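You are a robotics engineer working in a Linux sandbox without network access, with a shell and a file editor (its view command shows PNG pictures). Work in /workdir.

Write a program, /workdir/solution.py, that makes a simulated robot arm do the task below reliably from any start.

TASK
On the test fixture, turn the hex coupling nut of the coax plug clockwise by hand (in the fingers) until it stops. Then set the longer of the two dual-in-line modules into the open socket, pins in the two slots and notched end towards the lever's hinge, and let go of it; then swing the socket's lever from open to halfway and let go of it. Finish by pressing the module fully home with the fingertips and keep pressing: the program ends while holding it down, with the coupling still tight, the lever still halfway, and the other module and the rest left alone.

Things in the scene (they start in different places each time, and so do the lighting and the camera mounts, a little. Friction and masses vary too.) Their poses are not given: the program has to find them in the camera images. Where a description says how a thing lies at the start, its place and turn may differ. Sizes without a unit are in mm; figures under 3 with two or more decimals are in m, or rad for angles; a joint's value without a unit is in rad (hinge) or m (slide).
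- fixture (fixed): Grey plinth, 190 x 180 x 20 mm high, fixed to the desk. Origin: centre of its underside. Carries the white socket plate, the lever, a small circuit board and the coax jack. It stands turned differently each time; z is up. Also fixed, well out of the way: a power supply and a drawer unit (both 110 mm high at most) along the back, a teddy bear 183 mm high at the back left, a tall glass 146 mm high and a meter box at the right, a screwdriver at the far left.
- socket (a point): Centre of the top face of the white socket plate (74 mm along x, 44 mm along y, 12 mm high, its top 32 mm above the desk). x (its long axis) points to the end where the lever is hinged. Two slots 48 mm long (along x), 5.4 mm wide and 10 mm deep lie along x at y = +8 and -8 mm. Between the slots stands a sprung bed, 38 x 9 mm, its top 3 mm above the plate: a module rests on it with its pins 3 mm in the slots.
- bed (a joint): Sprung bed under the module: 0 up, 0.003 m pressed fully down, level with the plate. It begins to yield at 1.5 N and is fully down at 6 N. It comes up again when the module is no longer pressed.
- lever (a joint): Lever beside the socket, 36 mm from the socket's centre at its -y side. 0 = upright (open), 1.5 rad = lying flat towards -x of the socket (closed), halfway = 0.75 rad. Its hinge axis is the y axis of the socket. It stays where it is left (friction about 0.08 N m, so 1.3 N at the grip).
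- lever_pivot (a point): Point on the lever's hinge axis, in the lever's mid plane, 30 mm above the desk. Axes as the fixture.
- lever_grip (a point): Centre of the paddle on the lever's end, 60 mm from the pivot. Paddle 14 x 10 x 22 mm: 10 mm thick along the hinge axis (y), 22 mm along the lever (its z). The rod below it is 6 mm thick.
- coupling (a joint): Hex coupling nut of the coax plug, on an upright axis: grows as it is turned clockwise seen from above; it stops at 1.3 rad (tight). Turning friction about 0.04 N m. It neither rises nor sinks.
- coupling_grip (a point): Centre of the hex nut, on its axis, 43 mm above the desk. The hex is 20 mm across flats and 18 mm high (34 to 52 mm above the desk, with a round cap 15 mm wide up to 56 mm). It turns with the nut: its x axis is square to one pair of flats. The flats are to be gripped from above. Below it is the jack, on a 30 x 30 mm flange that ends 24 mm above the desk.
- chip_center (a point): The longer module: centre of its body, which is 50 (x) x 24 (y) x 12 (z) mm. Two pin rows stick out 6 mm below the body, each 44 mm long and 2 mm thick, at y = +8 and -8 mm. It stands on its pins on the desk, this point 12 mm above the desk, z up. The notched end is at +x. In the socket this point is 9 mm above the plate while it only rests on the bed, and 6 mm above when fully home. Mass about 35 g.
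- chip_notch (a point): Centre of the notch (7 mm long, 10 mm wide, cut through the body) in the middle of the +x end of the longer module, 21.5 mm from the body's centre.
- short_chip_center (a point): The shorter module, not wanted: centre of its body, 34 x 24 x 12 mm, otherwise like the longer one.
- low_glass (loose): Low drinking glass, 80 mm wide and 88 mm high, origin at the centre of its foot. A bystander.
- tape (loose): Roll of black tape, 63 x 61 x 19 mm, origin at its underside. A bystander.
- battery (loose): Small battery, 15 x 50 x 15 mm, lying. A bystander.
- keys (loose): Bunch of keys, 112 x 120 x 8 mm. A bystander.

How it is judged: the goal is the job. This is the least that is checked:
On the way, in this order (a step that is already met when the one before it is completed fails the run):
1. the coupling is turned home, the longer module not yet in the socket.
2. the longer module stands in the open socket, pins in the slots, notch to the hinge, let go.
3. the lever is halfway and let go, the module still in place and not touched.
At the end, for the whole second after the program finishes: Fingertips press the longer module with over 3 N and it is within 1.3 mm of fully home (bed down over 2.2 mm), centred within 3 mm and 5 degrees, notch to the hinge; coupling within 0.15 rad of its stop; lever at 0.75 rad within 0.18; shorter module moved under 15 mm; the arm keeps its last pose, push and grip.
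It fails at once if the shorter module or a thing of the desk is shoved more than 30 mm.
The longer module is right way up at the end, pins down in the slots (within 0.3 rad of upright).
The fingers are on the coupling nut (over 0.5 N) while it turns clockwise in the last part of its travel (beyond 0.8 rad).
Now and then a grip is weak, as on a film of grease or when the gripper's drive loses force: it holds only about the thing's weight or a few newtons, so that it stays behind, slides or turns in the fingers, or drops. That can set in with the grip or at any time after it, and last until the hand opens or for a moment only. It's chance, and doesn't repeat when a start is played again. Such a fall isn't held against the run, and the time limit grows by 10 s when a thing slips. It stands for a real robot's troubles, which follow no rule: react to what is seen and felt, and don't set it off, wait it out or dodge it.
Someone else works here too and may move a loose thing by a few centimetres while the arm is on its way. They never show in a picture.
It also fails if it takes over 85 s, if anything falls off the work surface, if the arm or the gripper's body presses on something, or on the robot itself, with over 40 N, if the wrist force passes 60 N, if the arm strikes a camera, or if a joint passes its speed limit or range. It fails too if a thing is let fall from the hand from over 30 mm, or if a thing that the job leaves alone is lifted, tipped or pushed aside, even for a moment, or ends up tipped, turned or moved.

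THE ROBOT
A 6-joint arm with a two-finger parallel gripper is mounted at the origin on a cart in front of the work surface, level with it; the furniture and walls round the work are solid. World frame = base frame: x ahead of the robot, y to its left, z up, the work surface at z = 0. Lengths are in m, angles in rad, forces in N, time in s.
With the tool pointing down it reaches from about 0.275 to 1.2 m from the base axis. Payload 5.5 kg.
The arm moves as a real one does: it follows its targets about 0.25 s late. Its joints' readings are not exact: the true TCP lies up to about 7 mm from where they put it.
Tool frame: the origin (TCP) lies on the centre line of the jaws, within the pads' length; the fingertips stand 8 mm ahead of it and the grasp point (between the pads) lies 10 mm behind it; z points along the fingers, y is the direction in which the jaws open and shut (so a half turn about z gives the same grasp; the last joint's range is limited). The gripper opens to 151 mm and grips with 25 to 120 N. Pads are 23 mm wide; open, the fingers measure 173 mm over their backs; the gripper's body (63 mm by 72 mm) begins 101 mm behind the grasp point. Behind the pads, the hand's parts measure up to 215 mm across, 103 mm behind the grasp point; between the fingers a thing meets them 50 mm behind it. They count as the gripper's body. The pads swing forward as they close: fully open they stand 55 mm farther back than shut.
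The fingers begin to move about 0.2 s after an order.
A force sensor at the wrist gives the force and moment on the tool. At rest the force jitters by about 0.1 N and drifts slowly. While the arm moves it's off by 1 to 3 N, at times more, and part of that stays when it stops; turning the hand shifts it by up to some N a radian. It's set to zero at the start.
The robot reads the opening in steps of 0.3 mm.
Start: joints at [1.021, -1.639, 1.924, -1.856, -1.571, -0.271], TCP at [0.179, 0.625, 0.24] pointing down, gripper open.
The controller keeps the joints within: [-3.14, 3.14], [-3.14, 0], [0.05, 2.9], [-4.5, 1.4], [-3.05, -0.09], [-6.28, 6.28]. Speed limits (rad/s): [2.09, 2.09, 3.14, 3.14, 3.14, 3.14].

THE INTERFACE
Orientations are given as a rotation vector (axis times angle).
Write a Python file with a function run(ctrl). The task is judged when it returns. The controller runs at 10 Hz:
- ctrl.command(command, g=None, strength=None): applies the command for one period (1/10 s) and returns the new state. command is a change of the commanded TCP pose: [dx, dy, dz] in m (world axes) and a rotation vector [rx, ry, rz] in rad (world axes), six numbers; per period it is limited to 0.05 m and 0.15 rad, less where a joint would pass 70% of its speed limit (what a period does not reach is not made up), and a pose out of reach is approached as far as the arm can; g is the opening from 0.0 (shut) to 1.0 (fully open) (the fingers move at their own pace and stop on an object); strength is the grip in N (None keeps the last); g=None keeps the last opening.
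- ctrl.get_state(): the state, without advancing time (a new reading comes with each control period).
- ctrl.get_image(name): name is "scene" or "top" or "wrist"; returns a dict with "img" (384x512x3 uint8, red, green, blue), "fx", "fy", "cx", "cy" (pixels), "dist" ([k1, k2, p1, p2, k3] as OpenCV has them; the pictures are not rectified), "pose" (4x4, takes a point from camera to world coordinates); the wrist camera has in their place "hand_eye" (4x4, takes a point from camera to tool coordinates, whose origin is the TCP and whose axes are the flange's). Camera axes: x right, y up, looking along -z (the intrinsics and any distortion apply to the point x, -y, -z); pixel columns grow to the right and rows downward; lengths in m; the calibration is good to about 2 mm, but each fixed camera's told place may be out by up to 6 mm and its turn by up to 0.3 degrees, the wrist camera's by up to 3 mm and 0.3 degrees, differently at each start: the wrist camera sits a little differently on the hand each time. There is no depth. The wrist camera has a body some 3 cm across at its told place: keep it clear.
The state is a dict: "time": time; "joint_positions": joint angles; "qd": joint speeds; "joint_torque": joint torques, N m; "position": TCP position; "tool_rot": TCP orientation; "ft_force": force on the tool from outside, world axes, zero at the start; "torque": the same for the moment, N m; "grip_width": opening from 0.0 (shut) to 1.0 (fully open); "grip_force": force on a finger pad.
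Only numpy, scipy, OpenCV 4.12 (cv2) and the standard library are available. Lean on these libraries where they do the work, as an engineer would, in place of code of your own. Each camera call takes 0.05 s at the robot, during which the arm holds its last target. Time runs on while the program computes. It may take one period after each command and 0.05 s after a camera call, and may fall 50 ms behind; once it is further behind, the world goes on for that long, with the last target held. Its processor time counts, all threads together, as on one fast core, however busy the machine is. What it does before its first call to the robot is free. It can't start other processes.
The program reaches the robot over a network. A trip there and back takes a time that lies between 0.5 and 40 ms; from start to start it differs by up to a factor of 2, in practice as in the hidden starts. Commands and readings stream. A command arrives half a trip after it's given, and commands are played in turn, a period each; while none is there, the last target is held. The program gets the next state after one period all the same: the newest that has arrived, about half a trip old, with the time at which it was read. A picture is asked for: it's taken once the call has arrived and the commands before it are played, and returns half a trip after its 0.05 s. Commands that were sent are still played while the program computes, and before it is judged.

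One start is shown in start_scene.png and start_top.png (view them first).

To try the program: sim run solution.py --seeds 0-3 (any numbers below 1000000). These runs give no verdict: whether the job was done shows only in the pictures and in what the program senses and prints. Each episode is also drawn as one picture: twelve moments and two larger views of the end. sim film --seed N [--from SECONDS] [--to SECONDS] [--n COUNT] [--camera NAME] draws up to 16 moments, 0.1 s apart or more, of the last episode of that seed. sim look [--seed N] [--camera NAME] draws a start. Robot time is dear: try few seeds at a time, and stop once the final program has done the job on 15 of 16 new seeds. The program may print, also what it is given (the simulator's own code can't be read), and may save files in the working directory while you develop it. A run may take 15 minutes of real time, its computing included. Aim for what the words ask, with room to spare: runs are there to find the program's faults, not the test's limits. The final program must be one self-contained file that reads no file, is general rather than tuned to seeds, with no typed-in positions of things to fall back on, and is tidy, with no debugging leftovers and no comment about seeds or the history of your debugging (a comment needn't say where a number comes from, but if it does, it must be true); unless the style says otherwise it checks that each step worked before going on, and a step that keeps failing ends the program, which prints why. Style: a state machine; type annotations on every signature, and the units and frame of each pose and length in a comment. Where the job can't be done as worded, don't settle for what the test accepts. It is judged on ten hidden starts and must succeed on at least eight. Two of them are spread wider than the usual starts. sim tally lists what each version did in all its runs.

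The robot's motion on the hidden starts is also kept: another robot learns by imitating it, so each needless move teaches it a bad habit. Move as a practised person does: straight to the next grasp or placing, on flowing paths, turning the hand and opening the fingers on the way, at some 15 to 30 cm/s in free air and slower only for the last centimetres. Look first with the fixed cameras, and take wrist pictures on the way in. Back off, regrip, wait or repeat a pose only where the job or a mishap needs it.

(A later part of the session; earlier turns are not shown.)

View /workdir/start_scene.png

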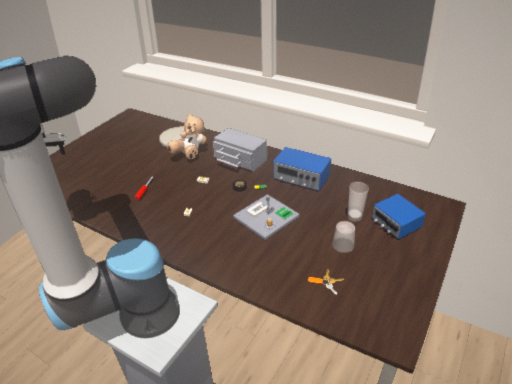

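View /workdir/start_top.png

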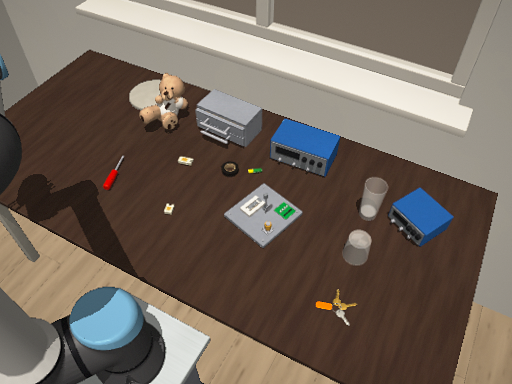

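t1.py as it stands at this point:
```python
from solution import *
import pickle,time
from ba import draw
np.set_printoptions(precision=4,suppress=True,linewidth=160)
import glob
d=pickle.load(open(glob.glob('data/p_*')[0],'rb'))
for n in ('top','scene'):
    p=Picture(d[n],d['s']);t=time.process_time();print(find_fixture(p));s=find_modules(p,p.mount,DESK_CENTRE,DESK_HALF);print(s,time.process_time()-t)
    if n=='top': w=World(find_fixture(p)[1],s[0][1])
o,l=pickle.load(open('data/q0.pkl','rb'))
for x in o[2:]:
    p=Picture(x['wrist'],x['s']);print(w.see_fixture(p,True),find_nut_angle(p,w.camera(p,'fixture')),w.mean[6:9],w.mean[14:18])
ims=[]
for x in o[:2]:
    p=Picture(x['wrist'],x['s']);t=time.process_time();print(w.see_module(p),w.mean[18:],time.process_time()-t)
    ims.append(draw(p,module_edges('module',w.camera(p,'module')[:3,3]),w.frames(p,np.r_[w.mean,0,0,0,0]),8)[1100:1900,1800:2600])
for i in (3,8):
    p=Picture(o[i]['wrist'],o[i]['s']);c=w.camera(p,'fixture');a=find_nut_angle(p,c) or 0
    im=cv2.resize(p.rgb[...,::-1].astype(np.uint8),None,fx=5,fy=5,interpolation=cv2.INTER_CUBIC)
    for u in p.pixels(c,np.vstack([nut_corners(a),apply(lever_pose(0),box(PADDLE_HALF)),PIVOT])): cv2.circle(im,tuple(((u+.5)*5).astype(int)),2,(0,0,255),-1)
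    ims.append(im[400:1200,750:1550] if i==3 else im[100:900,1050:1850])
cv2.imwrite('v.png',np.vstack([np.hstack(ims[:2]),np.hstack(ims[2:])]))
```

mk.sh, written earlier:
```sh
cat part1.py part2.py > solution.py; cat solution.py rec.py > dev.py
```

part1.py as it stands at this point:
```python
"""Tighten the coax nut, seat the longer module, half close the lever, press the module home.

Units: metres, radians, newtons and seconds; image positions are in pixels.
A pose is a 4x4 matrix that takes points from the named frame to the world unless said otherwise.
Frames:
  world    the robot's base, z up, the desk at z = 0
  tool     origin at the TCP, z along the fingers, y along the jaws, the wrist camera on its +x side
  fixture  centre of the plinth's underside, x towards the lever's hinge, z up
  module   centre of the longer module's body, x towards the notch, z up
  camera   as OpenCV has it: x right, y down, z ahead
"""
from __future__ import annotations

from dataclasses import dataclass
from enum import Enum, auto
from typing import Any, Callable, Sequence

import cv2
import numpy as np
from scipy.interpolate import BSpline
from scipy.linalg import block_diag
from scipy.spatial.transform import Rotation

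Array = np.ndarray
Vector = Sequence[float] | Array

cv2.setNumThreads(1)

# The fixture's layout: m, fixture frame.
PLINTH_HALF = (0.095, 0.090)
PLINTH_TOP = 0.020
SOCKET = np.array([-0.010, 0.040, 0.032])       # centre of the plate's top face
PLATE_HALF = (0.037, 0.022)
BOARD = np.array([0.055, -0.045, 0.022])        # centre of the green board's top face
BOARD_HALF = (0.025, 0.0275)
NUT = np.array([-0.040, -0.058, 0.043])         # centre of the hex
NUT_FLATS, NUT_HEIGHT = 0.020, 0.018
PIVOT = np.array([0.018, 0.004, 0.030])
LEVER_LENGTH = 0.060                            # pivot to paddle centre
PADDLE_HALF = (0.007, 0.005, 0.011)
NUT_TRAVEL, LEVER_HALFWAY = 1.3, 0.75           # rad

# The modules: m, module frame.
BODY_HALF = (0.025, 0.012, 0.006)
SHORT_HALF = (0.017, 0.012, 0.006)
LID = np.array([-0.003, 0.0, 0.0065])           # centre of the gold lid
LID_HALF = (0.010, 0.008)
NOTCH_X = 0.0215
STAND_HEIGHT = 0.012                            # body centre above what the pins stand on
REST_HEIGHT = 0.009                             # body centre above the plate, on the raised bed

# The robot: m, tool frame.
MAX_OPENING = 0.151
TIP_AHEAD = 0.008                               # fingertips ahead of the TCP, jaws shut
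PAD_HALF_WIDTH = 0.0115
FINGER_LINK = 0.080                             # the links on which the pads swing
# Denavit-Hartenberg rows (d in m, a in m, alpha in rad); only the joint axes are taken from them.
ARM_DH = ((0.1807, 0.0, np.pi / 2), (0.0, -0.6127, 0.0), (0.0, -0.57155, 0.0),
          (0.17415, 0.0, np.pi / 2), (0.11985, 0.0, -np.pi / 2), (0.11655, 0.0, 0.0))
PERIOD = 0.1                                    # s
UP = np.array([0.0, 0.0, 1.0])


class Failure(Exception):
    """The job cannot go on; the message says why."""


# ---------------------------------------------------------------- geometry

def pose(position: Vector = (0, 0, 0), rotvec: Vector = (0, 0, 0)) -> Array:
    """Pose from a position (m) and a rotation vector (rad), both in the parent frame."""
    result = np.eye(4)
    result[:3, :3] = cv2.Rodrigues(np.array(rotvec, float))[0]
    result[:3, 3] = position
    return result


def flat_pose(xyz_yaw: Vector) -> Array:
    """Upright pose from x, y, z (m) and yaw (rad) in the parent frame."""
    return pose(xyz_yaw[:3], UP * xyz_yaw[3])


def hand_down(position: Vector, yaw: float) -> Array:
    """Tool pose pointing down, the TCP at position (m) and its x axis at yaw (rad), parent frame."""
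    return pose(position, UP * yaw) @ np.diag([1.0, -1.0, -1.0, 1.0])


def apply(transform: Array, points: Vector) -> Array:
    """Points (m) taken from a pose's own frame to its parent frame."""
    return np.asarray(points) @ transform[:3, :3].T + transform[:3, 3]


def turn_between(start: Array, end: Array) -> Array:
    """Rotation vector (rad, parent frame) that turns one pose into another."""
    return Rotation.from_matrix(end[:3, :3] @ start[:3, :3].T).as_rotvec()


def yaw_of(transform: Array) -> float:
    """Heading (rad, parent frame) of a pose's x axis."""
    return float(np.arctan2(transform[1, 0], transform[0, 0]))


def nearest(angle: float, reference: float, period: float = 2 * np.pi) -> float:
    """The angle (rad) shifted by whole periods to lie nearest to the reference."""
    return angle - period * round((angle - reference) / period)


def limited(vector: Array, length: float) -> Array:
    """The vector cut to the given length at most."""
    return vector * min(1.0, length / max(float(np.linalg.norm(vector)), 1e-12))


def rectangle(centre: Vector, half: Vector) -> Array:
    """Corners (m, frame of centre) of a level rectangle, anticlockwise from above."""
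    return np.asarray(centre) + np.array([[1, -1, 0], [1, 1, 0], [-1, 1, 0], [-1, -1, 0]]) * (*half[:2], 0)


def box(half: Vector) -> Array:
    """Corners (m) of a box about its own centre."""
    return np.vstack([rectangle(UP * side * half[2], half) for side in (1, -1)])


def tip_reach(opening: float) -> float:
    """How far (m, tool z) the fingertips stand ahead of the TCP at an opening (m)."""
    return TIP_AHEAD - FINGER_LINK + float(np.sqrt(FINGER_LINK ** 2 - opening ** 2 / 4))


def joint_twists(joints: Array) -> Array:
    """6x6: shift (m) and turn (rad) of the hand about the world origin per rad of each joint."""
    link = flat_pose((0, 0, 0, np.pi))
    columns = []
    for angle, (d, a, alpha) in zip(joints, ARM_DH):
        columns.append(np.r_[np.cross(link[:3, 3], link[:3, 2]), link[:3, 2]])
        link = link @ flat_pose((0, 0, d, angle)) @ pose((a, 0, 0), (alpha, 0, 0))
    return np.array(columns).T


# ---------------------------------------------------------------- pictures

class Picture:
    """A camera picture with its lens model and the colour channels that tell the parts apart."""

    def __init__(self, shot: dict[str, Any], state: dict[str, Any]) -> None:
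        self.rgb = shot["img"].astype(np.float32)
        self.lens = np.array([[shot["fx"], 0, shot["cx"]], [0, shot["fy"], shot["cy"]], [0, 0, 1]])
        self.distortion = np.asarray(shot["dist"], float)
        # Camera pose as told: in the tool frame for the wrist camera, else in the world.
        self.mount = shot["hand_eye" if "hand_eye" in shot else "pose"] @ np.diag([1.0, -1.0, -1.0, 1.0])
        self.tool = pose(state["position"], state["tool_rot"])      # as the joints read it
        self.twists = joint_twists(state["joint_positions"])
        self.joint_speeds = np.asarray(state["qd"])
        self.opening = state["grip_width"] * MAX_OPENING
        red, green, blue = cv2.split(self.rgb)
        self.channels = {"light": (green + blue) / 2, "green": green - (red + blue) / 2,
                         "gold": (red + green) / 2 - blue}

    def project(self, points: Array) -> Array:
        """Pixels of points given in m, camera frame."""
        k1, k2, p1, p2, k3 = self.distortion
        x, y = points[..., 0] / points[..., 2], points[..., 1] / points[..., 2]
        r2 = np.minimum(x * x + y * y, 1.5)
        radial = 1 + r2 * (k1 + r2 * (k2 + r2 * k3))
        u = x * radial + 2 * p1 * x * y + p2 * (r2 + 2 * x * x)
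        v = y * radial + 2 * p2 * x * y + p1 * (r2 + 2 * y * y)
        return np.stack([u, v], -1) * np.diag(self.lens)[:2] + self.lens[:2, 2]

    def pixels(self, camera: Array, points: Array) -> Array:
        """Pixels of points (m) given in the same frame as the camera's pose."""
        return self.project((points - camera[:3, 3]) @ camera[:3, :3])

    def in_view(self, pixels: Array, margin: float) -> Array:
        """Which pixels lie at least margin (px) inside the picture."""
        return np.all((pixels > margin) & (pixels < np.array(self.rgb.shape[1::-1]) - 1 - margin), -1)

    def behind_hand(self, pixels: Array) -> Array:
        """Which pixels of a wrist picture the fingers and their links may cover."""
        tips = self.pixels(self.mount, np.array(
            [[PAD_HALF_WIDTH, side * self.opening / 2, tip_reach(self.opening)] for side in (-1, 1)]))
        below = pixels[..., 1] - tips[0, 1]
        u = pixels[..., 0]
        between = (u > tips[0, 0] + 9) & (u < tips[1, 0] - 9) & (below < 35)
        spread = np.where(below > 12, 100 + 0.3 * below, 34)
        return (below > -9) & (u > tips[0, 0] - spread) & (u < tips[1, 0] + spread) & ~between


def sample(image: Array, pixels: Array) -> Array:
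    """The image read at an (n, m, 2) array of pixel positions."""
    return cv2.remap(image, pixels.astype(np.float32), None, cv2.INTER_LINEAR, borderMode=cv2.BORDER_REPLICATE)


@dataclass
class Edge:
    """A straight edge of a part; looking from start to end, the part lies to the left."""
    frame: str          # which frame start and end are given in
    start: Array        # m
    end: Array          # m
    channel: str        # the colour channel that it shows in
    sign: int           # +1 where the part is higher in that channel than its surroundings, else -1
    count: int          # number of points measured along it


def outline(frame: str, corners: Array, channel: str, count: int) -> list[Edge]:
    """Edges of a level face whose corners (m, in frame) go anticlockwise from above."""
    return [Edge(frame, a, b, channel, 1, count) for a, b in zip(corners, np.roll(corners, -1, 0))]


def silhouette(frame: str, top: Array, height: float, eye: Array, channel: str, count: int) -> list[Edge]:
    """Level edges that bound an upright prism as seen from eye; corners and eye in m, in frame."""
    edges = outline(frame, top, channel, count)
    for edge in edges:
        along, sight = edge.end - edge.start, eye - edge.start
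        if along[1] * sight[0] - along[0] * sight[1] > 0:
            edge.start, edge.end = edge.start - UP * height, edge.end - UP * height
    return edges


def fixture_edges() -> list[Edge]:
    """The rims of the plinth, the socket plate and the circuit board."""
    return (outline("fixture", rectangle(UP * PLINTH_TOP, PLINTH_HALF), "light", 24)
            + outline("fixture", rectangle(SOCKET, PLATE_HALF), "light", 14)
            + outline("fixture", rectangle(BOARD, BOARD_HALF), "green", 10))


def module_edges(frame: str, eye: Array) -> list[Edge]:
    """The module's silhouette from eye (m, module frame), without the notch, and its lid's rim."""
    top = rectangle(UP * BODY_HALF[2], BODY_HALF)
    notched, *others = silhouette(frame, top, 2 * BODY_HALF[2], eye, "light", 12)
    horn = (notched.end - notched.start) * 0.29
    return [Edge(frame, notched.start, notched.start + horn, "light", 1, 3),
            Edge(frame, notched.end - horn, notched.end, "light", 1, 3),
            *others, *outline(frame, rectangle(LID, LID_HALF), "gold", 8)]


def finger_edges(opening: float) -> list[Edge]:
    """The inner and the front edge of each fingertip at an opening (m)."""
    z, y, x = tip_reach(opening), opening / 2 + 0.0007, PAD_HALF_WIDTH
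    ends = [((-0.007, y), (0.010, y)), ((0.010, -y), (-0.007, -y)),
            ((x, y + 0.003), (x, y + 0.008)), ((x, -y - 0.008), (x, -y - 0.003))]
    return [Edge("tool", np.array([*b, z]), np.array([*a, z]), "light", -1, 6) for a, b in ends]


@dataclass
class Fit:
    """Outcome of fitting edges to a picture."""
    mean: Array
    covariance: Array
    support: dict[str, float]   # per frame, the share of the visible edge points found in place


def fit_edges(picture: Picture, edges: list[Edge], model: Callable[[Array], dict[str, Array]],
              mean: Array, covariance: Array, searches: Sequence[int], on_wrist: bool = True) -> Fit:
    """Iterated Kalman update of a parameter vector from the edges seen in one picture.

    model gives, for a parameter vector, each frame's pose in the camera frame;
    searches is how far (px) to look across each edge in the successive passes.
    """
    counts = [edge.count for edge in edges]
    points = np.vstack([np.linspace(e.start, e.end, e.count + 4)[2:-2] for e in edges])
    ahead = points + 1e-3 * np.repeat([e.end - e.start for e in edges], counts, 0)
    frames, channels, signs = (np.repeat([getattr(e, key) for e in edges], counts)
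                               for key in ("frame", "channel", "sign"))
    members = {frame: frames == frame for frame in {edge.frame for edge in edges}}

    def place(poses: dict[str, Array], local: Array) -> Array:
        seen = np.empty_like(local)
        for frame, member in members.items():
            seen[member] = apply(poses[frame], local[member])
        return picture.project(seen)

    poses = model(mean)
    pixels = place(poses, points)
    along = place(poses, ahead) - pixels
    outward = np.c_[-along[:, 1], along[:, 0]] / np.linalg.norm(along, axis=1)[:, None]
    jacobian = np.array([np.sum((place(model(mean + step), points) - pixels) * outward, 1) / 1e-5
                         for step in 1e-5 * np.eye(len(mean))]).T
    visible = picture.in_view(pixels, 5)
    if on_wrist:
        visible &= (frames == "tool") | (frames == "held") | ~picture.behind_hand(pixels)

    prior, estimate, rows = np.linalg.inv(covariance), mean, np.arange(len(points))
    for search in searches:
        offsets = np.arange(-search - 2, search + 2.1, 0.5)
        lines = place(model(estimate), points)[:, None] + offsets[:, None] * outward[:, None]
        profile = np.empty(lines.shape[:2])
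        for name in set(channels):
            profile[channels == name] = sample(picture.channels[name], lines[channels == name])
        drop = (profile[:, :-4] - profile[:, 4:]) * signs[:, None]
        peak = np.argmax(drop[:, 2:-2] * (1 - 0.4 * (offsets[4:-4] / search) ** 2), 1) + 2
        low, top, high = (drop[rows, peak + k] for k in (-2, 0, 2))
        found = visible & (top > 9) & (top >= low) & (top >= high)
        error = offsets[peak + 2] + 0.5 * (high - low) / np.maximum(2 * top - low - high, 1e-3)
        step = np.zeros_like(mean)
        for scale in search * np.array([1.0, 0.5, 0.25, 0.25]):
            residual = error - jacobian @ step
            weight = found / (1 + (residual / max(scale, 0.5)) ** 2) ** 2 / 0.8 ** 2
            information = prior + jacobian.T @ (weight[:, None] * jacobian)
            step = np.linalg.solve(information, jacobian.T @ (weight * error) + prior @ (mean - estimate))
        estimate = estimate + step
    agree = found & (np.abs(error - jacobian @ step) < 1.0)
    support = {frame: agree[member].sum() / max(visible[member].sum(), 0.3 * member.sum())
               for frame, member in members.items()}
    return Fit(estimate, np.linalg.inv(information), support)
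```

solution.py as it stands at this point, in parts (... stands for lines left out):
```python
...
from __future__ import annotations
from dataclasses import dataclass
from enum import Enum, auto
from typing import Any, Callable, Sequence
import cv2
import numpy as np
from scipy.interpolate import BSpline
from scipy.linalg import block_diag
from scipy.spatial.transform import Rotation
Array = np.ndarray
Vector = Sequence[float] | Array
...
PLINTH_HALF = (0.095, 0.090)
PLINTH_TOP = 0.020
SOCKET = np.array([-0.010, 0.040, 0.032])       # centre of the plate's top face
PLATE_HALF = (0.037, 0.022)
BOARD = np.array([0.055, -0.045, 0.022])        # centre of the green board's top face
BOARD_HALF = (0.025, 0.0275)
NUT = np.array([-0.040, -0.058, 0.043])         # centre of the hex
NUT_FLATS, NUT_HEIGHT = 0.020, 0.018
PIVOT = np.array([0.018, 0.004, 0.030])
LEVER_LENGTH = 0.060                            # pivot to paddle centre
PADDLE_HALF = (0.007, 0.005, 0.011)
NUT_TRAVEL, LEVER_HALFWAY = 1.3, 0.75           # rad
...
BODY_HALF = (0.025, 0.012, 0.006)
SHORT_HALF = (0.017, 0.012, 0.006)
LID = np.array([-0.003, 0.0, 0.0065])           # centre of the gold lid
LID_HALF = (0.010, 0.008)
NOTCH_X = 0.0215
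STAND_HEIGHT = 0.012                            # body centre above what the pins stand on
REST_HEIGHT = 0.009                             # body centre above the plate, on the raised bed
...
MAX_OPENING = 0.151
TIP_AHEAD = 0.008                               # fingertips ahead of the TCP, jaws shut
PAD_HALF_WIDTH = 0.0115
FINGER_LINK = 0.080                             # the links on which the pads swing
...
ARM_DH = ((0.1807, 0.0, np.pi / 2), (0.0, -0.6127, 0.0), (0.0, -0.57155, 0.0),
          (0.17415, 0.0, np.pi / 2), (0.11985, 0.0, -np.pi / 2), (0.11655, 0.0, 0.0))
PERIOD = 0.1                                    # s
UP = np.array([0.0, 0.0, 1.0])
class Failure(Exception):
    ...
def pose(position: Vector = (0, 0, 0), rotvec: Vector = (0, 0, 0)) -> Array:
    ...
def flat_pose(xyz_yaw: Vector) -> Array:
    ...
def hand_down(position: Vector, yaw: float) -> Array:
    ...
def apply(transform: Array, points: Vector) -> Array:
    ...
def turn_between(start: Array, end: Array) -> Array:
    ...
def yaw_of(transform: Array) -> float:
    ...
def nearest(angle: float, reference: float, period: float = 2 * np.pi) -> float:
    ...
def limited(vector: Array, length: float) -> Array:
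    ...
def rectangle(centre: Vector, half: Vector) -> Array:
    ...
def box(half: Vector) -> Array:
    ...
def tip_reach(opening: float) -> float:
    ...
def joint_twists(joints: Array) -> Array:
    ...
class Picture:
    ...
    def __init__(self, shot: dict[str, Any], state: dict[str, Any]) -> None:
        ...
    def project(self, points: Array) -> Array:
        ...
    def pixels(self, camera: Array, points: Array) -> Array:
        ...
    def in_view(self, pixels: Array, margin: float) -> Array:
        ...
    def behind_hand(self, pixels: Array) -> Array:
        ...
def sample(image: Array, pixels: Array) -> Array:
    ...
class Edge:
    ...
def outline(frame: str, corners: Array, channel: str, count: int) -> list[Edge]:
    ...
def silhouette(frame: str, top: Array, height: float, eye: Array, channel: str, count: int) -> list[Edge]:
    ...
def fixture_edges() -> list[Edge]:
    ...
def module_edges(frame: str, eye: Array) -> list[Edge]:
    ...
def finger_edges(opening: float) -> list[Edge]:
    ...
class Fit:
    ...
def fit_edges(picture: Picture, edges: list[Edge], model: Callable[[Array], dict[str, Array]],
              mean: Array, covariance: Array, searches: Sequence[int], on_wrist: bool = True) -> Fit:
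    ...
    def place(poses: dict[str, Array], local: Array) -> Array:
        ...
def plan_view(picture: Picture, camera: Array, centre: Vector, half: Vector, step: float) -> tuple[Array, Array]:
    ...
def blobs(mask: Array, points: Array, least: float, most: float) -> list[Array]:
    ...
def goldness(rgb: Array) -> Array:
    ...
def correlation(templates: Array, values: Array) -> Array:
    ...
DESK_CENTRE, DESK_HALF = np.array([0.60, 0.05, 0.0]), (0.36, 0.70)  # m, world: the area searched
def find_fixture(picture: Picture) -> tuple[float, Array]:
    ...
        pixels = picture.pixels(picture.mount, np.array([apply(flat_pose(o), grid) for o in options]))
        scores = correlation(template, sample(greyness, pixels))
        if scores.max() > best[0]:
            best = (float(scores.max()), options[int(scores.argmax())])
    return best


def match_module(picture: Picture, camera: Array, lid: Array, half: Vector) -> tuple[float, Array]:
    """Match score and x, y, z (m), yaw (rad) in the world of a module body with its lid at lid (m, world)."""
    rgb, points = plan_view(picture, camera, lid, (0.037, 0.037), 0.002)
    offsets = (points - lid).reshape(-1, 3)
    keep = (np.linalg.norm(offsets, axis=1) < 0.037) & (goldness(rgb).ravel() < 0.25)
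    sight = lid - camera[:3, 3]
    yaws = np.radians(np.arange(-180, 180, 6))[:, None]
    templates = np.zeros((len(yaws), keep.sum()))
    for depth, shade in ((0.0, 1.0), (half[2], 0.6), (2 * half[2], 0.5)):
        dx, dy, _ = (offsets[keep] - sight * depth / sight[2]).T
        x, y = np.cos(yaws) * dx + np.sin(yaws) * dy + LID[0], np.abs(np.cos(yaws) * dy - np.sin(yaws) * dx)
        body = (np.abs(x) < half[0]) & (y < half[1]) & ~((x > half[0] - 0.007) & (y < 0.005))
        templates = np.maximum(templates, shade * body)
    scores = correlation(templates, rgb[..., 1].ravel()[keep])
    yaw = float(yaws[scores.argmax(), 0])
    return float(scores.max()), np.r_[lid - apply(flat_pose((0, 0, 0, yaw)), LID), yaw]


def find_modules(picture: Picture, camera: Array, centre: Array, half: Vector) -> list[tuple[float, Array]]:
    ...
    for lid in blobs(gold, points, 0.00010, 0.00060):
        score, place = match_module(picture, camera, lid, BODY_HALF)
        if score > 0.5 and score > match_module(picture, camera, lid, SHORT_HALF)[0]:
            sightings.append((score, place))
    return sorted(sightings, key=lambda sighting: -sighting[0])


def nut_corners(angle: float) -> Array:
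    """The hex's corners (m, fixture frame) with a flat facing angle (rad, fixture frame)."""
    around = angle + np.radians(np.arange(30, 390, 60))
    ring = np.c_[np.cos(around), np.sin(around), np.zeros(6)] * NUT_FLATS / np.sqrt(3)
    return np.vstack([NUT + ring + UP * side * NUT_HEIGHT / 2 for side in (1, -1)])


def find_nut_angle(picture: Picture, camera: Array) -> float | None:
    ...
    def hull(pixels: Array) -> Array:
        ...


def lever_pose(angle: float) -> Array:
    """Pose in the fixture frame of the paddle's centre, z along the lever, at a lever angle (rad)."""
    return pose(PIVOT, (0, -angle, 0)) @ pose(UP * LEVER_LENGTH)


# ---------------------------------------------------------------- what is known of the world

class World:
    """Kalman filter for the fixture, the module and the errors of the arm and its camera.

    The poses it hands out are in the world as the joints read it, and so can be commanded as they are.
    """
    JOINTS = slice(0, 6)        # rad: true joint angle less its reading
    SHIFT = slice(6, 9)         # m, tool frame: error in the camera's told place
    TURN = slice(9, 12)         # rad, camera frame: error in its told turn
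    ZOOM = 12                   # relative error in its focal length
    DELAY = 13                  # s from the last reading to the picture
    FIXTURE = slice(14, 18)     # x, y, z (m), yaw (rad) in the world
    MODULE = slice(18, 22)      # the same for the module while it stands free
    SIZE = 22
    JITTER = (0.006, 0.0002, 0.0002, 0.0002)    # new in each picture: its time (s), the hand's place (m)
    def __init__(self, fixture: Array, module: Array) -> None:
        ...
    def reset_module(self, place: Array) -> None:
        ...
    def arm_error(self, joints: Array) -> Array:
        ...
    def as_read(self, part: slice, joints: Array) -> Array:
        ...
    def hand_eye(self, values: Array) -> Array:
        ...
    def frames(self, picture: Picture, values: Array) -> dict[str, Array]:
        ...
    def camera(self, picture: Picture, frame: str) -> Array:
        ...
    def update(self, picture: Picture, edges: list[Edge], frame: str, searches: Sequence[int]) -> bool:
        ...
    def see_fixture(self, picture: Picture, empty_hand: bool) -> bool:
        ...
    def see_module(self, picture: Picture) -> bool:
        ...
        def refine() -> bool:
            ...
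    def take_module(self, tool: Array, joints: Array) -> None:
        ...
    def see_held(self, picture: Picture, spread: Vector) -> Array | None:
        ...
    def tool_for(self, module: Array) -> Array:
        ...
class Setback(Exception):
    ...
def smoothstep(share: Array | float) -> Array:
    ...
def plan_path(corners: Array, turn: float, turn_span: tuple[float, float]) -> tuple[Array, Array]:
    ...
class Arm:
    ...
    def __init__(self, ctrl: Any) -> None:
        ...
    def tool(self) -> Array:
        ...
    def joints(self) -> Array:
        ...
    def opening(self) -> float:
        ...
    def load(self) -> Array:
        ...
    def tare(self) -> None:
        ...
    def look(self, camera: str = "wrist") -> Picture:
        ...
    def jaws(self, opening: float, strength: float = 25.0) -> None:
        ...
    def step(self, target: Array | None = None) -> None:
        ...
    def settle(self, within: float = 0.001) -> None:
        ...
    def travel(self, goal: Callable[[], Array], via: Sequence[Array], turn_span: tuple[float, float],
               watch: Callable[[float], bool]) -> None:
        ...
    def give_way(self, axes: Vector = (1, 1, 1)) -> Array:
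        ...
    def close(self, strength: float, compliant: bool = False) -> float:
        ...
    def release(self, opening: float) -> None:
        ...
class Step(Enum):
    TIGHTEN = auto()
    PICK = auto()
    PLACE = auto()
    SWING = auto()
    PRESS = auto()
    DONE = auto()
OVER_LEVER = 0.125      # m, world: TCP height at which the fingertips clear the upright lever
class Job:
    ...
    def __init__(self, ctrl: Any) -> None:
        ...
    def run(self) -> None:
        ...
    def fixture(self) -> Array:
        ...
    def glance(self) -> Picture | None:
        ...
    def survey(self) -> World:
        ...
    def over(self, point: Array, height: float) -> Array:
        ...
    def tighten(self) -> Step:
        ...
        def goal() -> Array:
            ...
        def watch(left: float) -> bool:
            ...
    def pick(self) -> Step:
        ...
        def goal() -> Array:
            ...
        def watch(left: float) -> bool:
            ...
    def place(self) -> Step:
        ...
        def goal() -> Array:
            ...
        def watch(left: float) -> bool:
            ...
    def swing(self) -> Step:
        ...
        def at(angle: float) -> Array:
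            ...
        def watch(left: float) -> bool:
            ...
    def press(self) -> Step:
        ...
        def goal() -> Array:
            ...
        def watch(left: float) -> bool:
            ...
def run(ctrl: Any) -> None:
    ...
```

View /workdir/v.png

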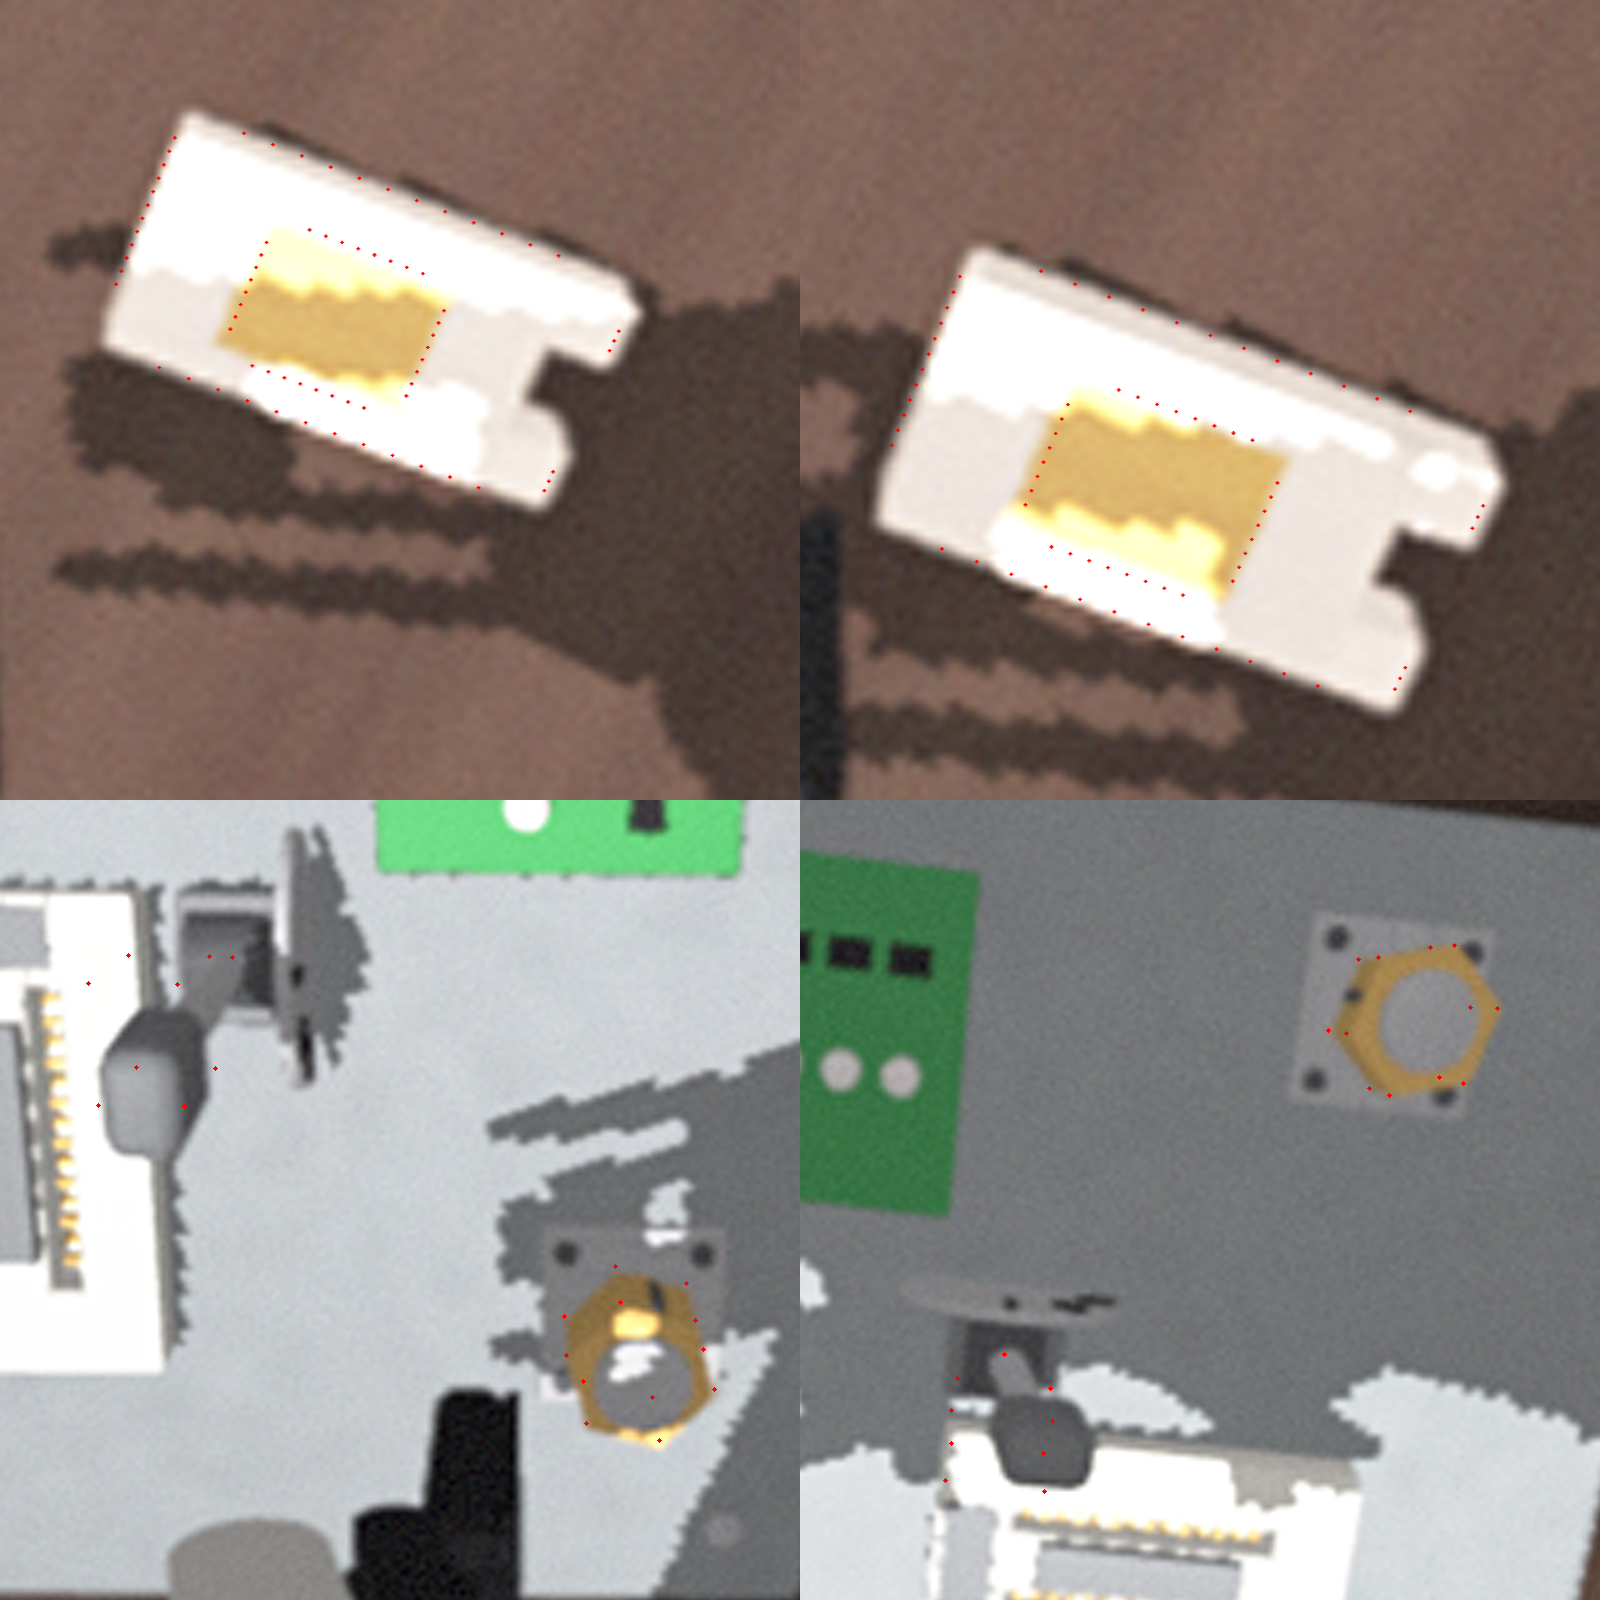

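```bash
cd /workdir; python3 - <<'E'
s=open('part2.py').read()
a=s.index('def match_module');b=s.index('def nut_corners')
s=s[:a]+'''def match_module(picture: Picture, camera: Array, spot: Array, offset: float, half: Vector) -> tuple[float, Array]:
    """Match score and x, y, z (m), yaw (rad) in the world of an upright module body.

    spot (m, world) is the point of its top face that lies offset (m) along its x axis.
    """
    rgb, points = plan_view(picture, camera, spot, (0.037, 0.037), 0.002)
    offsets = (points - spot).reshape(-1, 3)
    keep = (np.linalg.norm(offsets, axis=1) < 0.037) & (goldness(rgb).ravel() < 0.25)
    sight = spot - camera[:3, 3]
    yaws = np.radians(np.arange(-180, 180, 6))[:, None]
    templates = np.zeros((len(yaws), keep.sum()))
    for depth, shade in ((0.0, 1.0), (half[2], 0.6), (2 * half[2], 0.5)):
        dx, dy, _ = (offsets[keep] - sight * depth / sight[2]).T
        x, y = np.cos(yaws) * dx + np.sin(yaws) * dy + offset, np.abs(np.cos(yaws) * dy - np.sin(yaws) * dx)
        body = (np.abs(x) < half[0]) & (y < half[1]) & ~((x > half[0] - NOTCH[0]) & (y < NOTCH[1] / 2))
        templates = np.maximum(templates, shade * body)
    scores = correlation(templates, rgb[..., 1].ravel()[keep])
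    yaw = float(yaws[scores.argmax(), 0])
    return float(scores.max()), np.r_[spot - apply(flat_pose((0, 0, 0, yaw)), (offset, 0, half[2])), yaw]


def find_modules(picture: Picture, camera: Array, centre: Array, half: Vector) -> list[tuple[float, Array]]:
    """Sightings of the longer module, upright on the level of centre (m, world), best first.

    Each is a score and x, y, z (m), yaw (rad) in the world. Candidates are gold lids and,
    as a lid can be washed out, pale patches of a module's size.
    """
    rgb, points = plan_view(picture, camera, centre + UP * (STAND_HEIGHT + BODY_HALF[2]), half, 0.002)
    gold = (goldness(rgb) > 0.25) & (rgb[..., 0] > rgb[..., 1])
    pale = gold | (rgb[..., 1] > 0.85 * rgb[..., 0]) & (rgb[..., 1] > 1.5 * np.median(rgb[..., 1]))
    spots = [(spot, LID[0]) for spot in blobs(gold, points, 0.00012, 0.0006)]
    for spot in blobs(pale, points, 0.0008, 0.0024):
        sight = spot - camera[:3, 3]
        spots.append((spot + 0.004 * (sight / sight[2] - UP), -0.001))      # less the side that shows
    sightings = []
    for spot, offset in spots:
        score, place = match_module(picture, camera, spot, offset, BODY_HALF)
        if score > 0.5 and score > match_module(picture, camera, spot, offset, SHORT_HALF)[0]:
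            sightings.append((score, place))
    return sorted(sightings, key=lambda sighting: -sighting[0])


'''+s[b:]
a=s.index('# ---------------------------------------------------------------- what is known')
s=s[:a].rstrip()+'''


LEVER_ANGLES = np.arange(-0.1, 1.55, 0.015)     # rad


def score_lever(picture: Picture, camera: Array) -> Array:
    """How well the paddle's outline shows at each of LEVER_ANGLES; camera is a pose in the fixture frame."""
    around = np.linspace(0, 2 * np.pi, 32, endpoint=False)
    normals = np.c_[np.cos(around), np.sin(around)]
    core = box(np.array(PADDLE_HALF) - PADDLE_ROUNDING)
    placed = np.array([apply(lever_pose(angle), core) for angle in LEVER_ANGLES])
    corners = picture.pixels(camera, placed)
    radius = PADDLE_ROUNDING * picture.lens[0, 0] / np.linalg.norm(placed.mean(1) - camera[:3, 3], axis=1)
    pull = np.exp(0.7 * np.einsum("acd,nd->anc", corners - corners.mean(1, keepdims=True), normals))
    reach = np.max(np.einsum("acd,nd->anc", corners, normals), 2) + radius[:, None]
    rim = np.einsum("anc,acd->and", pull / pull.sum(2, keepdims=True), corners)
    rim += (reach - np.sum(rim * normals, 2))[..., None] * normals
    light = np.log(picture.channels["light"] + 10)
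    step = sample(light, rim + 1.5 * normals) - sample(light, rim - 1.5 * normals)
    clear = picture.in_view(rim, 3) & ~picture.behind_hand(rim)
    return np.mean(clear * np.tanh(np.maximum(step, -0.5 * step) / 0.25), 1)


'''+s[a:]
open('part2.py','w').write(s)
s=open('part1.py').read()
s=s.replace("LID_HALF = (0.010, 0.008)","LID_HALF = (0.011, 0.007)").replace("NOTCH_X = 0.0215","NOTCH = (0.007, 0.010)                          # length and width").replace("PADDLE_HALF = (0.007, 0.005, 0.011)","PADDLE_HALF, PADDLE_ROUNDING = (0.007, 0.005, 0.011), 0.003")
open('part1.py','w').write(s)
E
sh mk.sh; cat >> t1.py <<'E'
tot=0
for x in o[2:]:
    p=Picture(x['wrist'],x['s']);t=time.process_time();sc=score_lever(p,w.camera(p,'fixture'));tot=tot+sc;print(LEVER_ANGLES[sc.argmax()].round(3),sc.max().round(2),sc[np.abs(LEVER_ANGLES-LEVER_ANGLES[sc.argmax()])>.1].max().round(2),time.process_time()-t)
print(LEVER_ANGLES[tot.argmax()])
E
python3 t1.py; sed 's/p=Picture(x\[.wrist.\],x\[.s.\])/&;p.channels["light"]=(400*(p.channels["light"]\/255)**2.2).astype(np.float32)/' ba.py > ba2.py; python3 ba2.py | tail -4
```

```text
(0.8805812298160466, array([ 0.5203, -0.1338,  0.    , -0.3142]))
[(0.9300049447780157, array([ 0.612 ,  0.381 ,  0.012 , -1.4661])), (0.5398968721413895, array([0.6054, 0.3745, 0.012 , 2.0944]))] 0.15242277300000007
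(0.8032073564954255, array([ 0.5156, -0.1316,  0.    , -0.3665]))
[(0.9008414295700654, array([ 0.6081,  0.3856,  0.012 , -1.4661])), (0.6189655305580676, array([ 0.4824,  0.1879,  0.012 , -2.0944]))] 0.10786355699999994
True None [ 0.0008 -0.0005  0.0002] [ 0.5179 -0.1322  0.0001 -0.342 ]
True -0.23561944901923448 [ 0.0008 -0.0007 -0.0001] [ 0.5178 -0.1326  0.0001 -0.3406]
True None [ 0.0009 -0.0009 -0.0001] [ 0.5179 -0.1328  0.0002 -0.3408]
True None [ 0.001  -0.0008 -0.0001] [ 0.5172 -0.1322  0.0001 -0.3395]
True None [ 0.0011 -0.0009 -0.0002] [ 0.5173 -0.1323  0.0001 -0.3398]
True None [ 0.0012 -0.0009 -0.0003] [ 0.5173 -0.1323  0.0001 -0.3396]
True -0.2617993877991494 [ 0.0012 -0.001  -0.0002] [ 0.5173 -0.1317  0.0001 -0.3396]
True [ 0.6041  0.3803  0.0121 -1.4501] 0.024038353999999984
True [ 0.6042  0.3802  0.0121 -1.4481] 0.010939937999999927
0.11 0.73 0.64 0.009156778000000365
0.11 0.9 0.34 0.009350811999999653
0.095 0.62 0.35 0.008851400999999814
0.095 0.21 0.15 0.00887475300000018
-0.1 0.0 0.0 0.008535058999999734
1.4 0.12 0.1 0.009179792999999936
0.095 0.87 0.52 0.009078262000000059
0.10999999999999999
0.018 {'board': 1.0, 'plate': 0.73, 'fixture': 1.0, 'tool': 1.0} [ 0.04  0.07 -0.01] [ 2.54 -2.21 -3.41]
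[  -0.21    7.31    1.63   -4.73    1.82   -1.62    2.54   -2.21   -3.41   -3.41    6.06    1.12   -1.32  519.98 -132.08    1.13 -338.66   -0.28    0.68
    0.99    0.8     0.5    -0.31    0.61    0.04    0.09   -0.42    0.      0.  ]
[5.65 2.75 1.96 2.12 1.95 3.34 0.79 0.49 1.27 2.   1.58 2.25 3.86 1.17 3.06 0.87 6.29 0.11 0.1  0.06 0.07 0.12 0.12 0.57 0.08 0.08 0.42 4.   4.  ]
```

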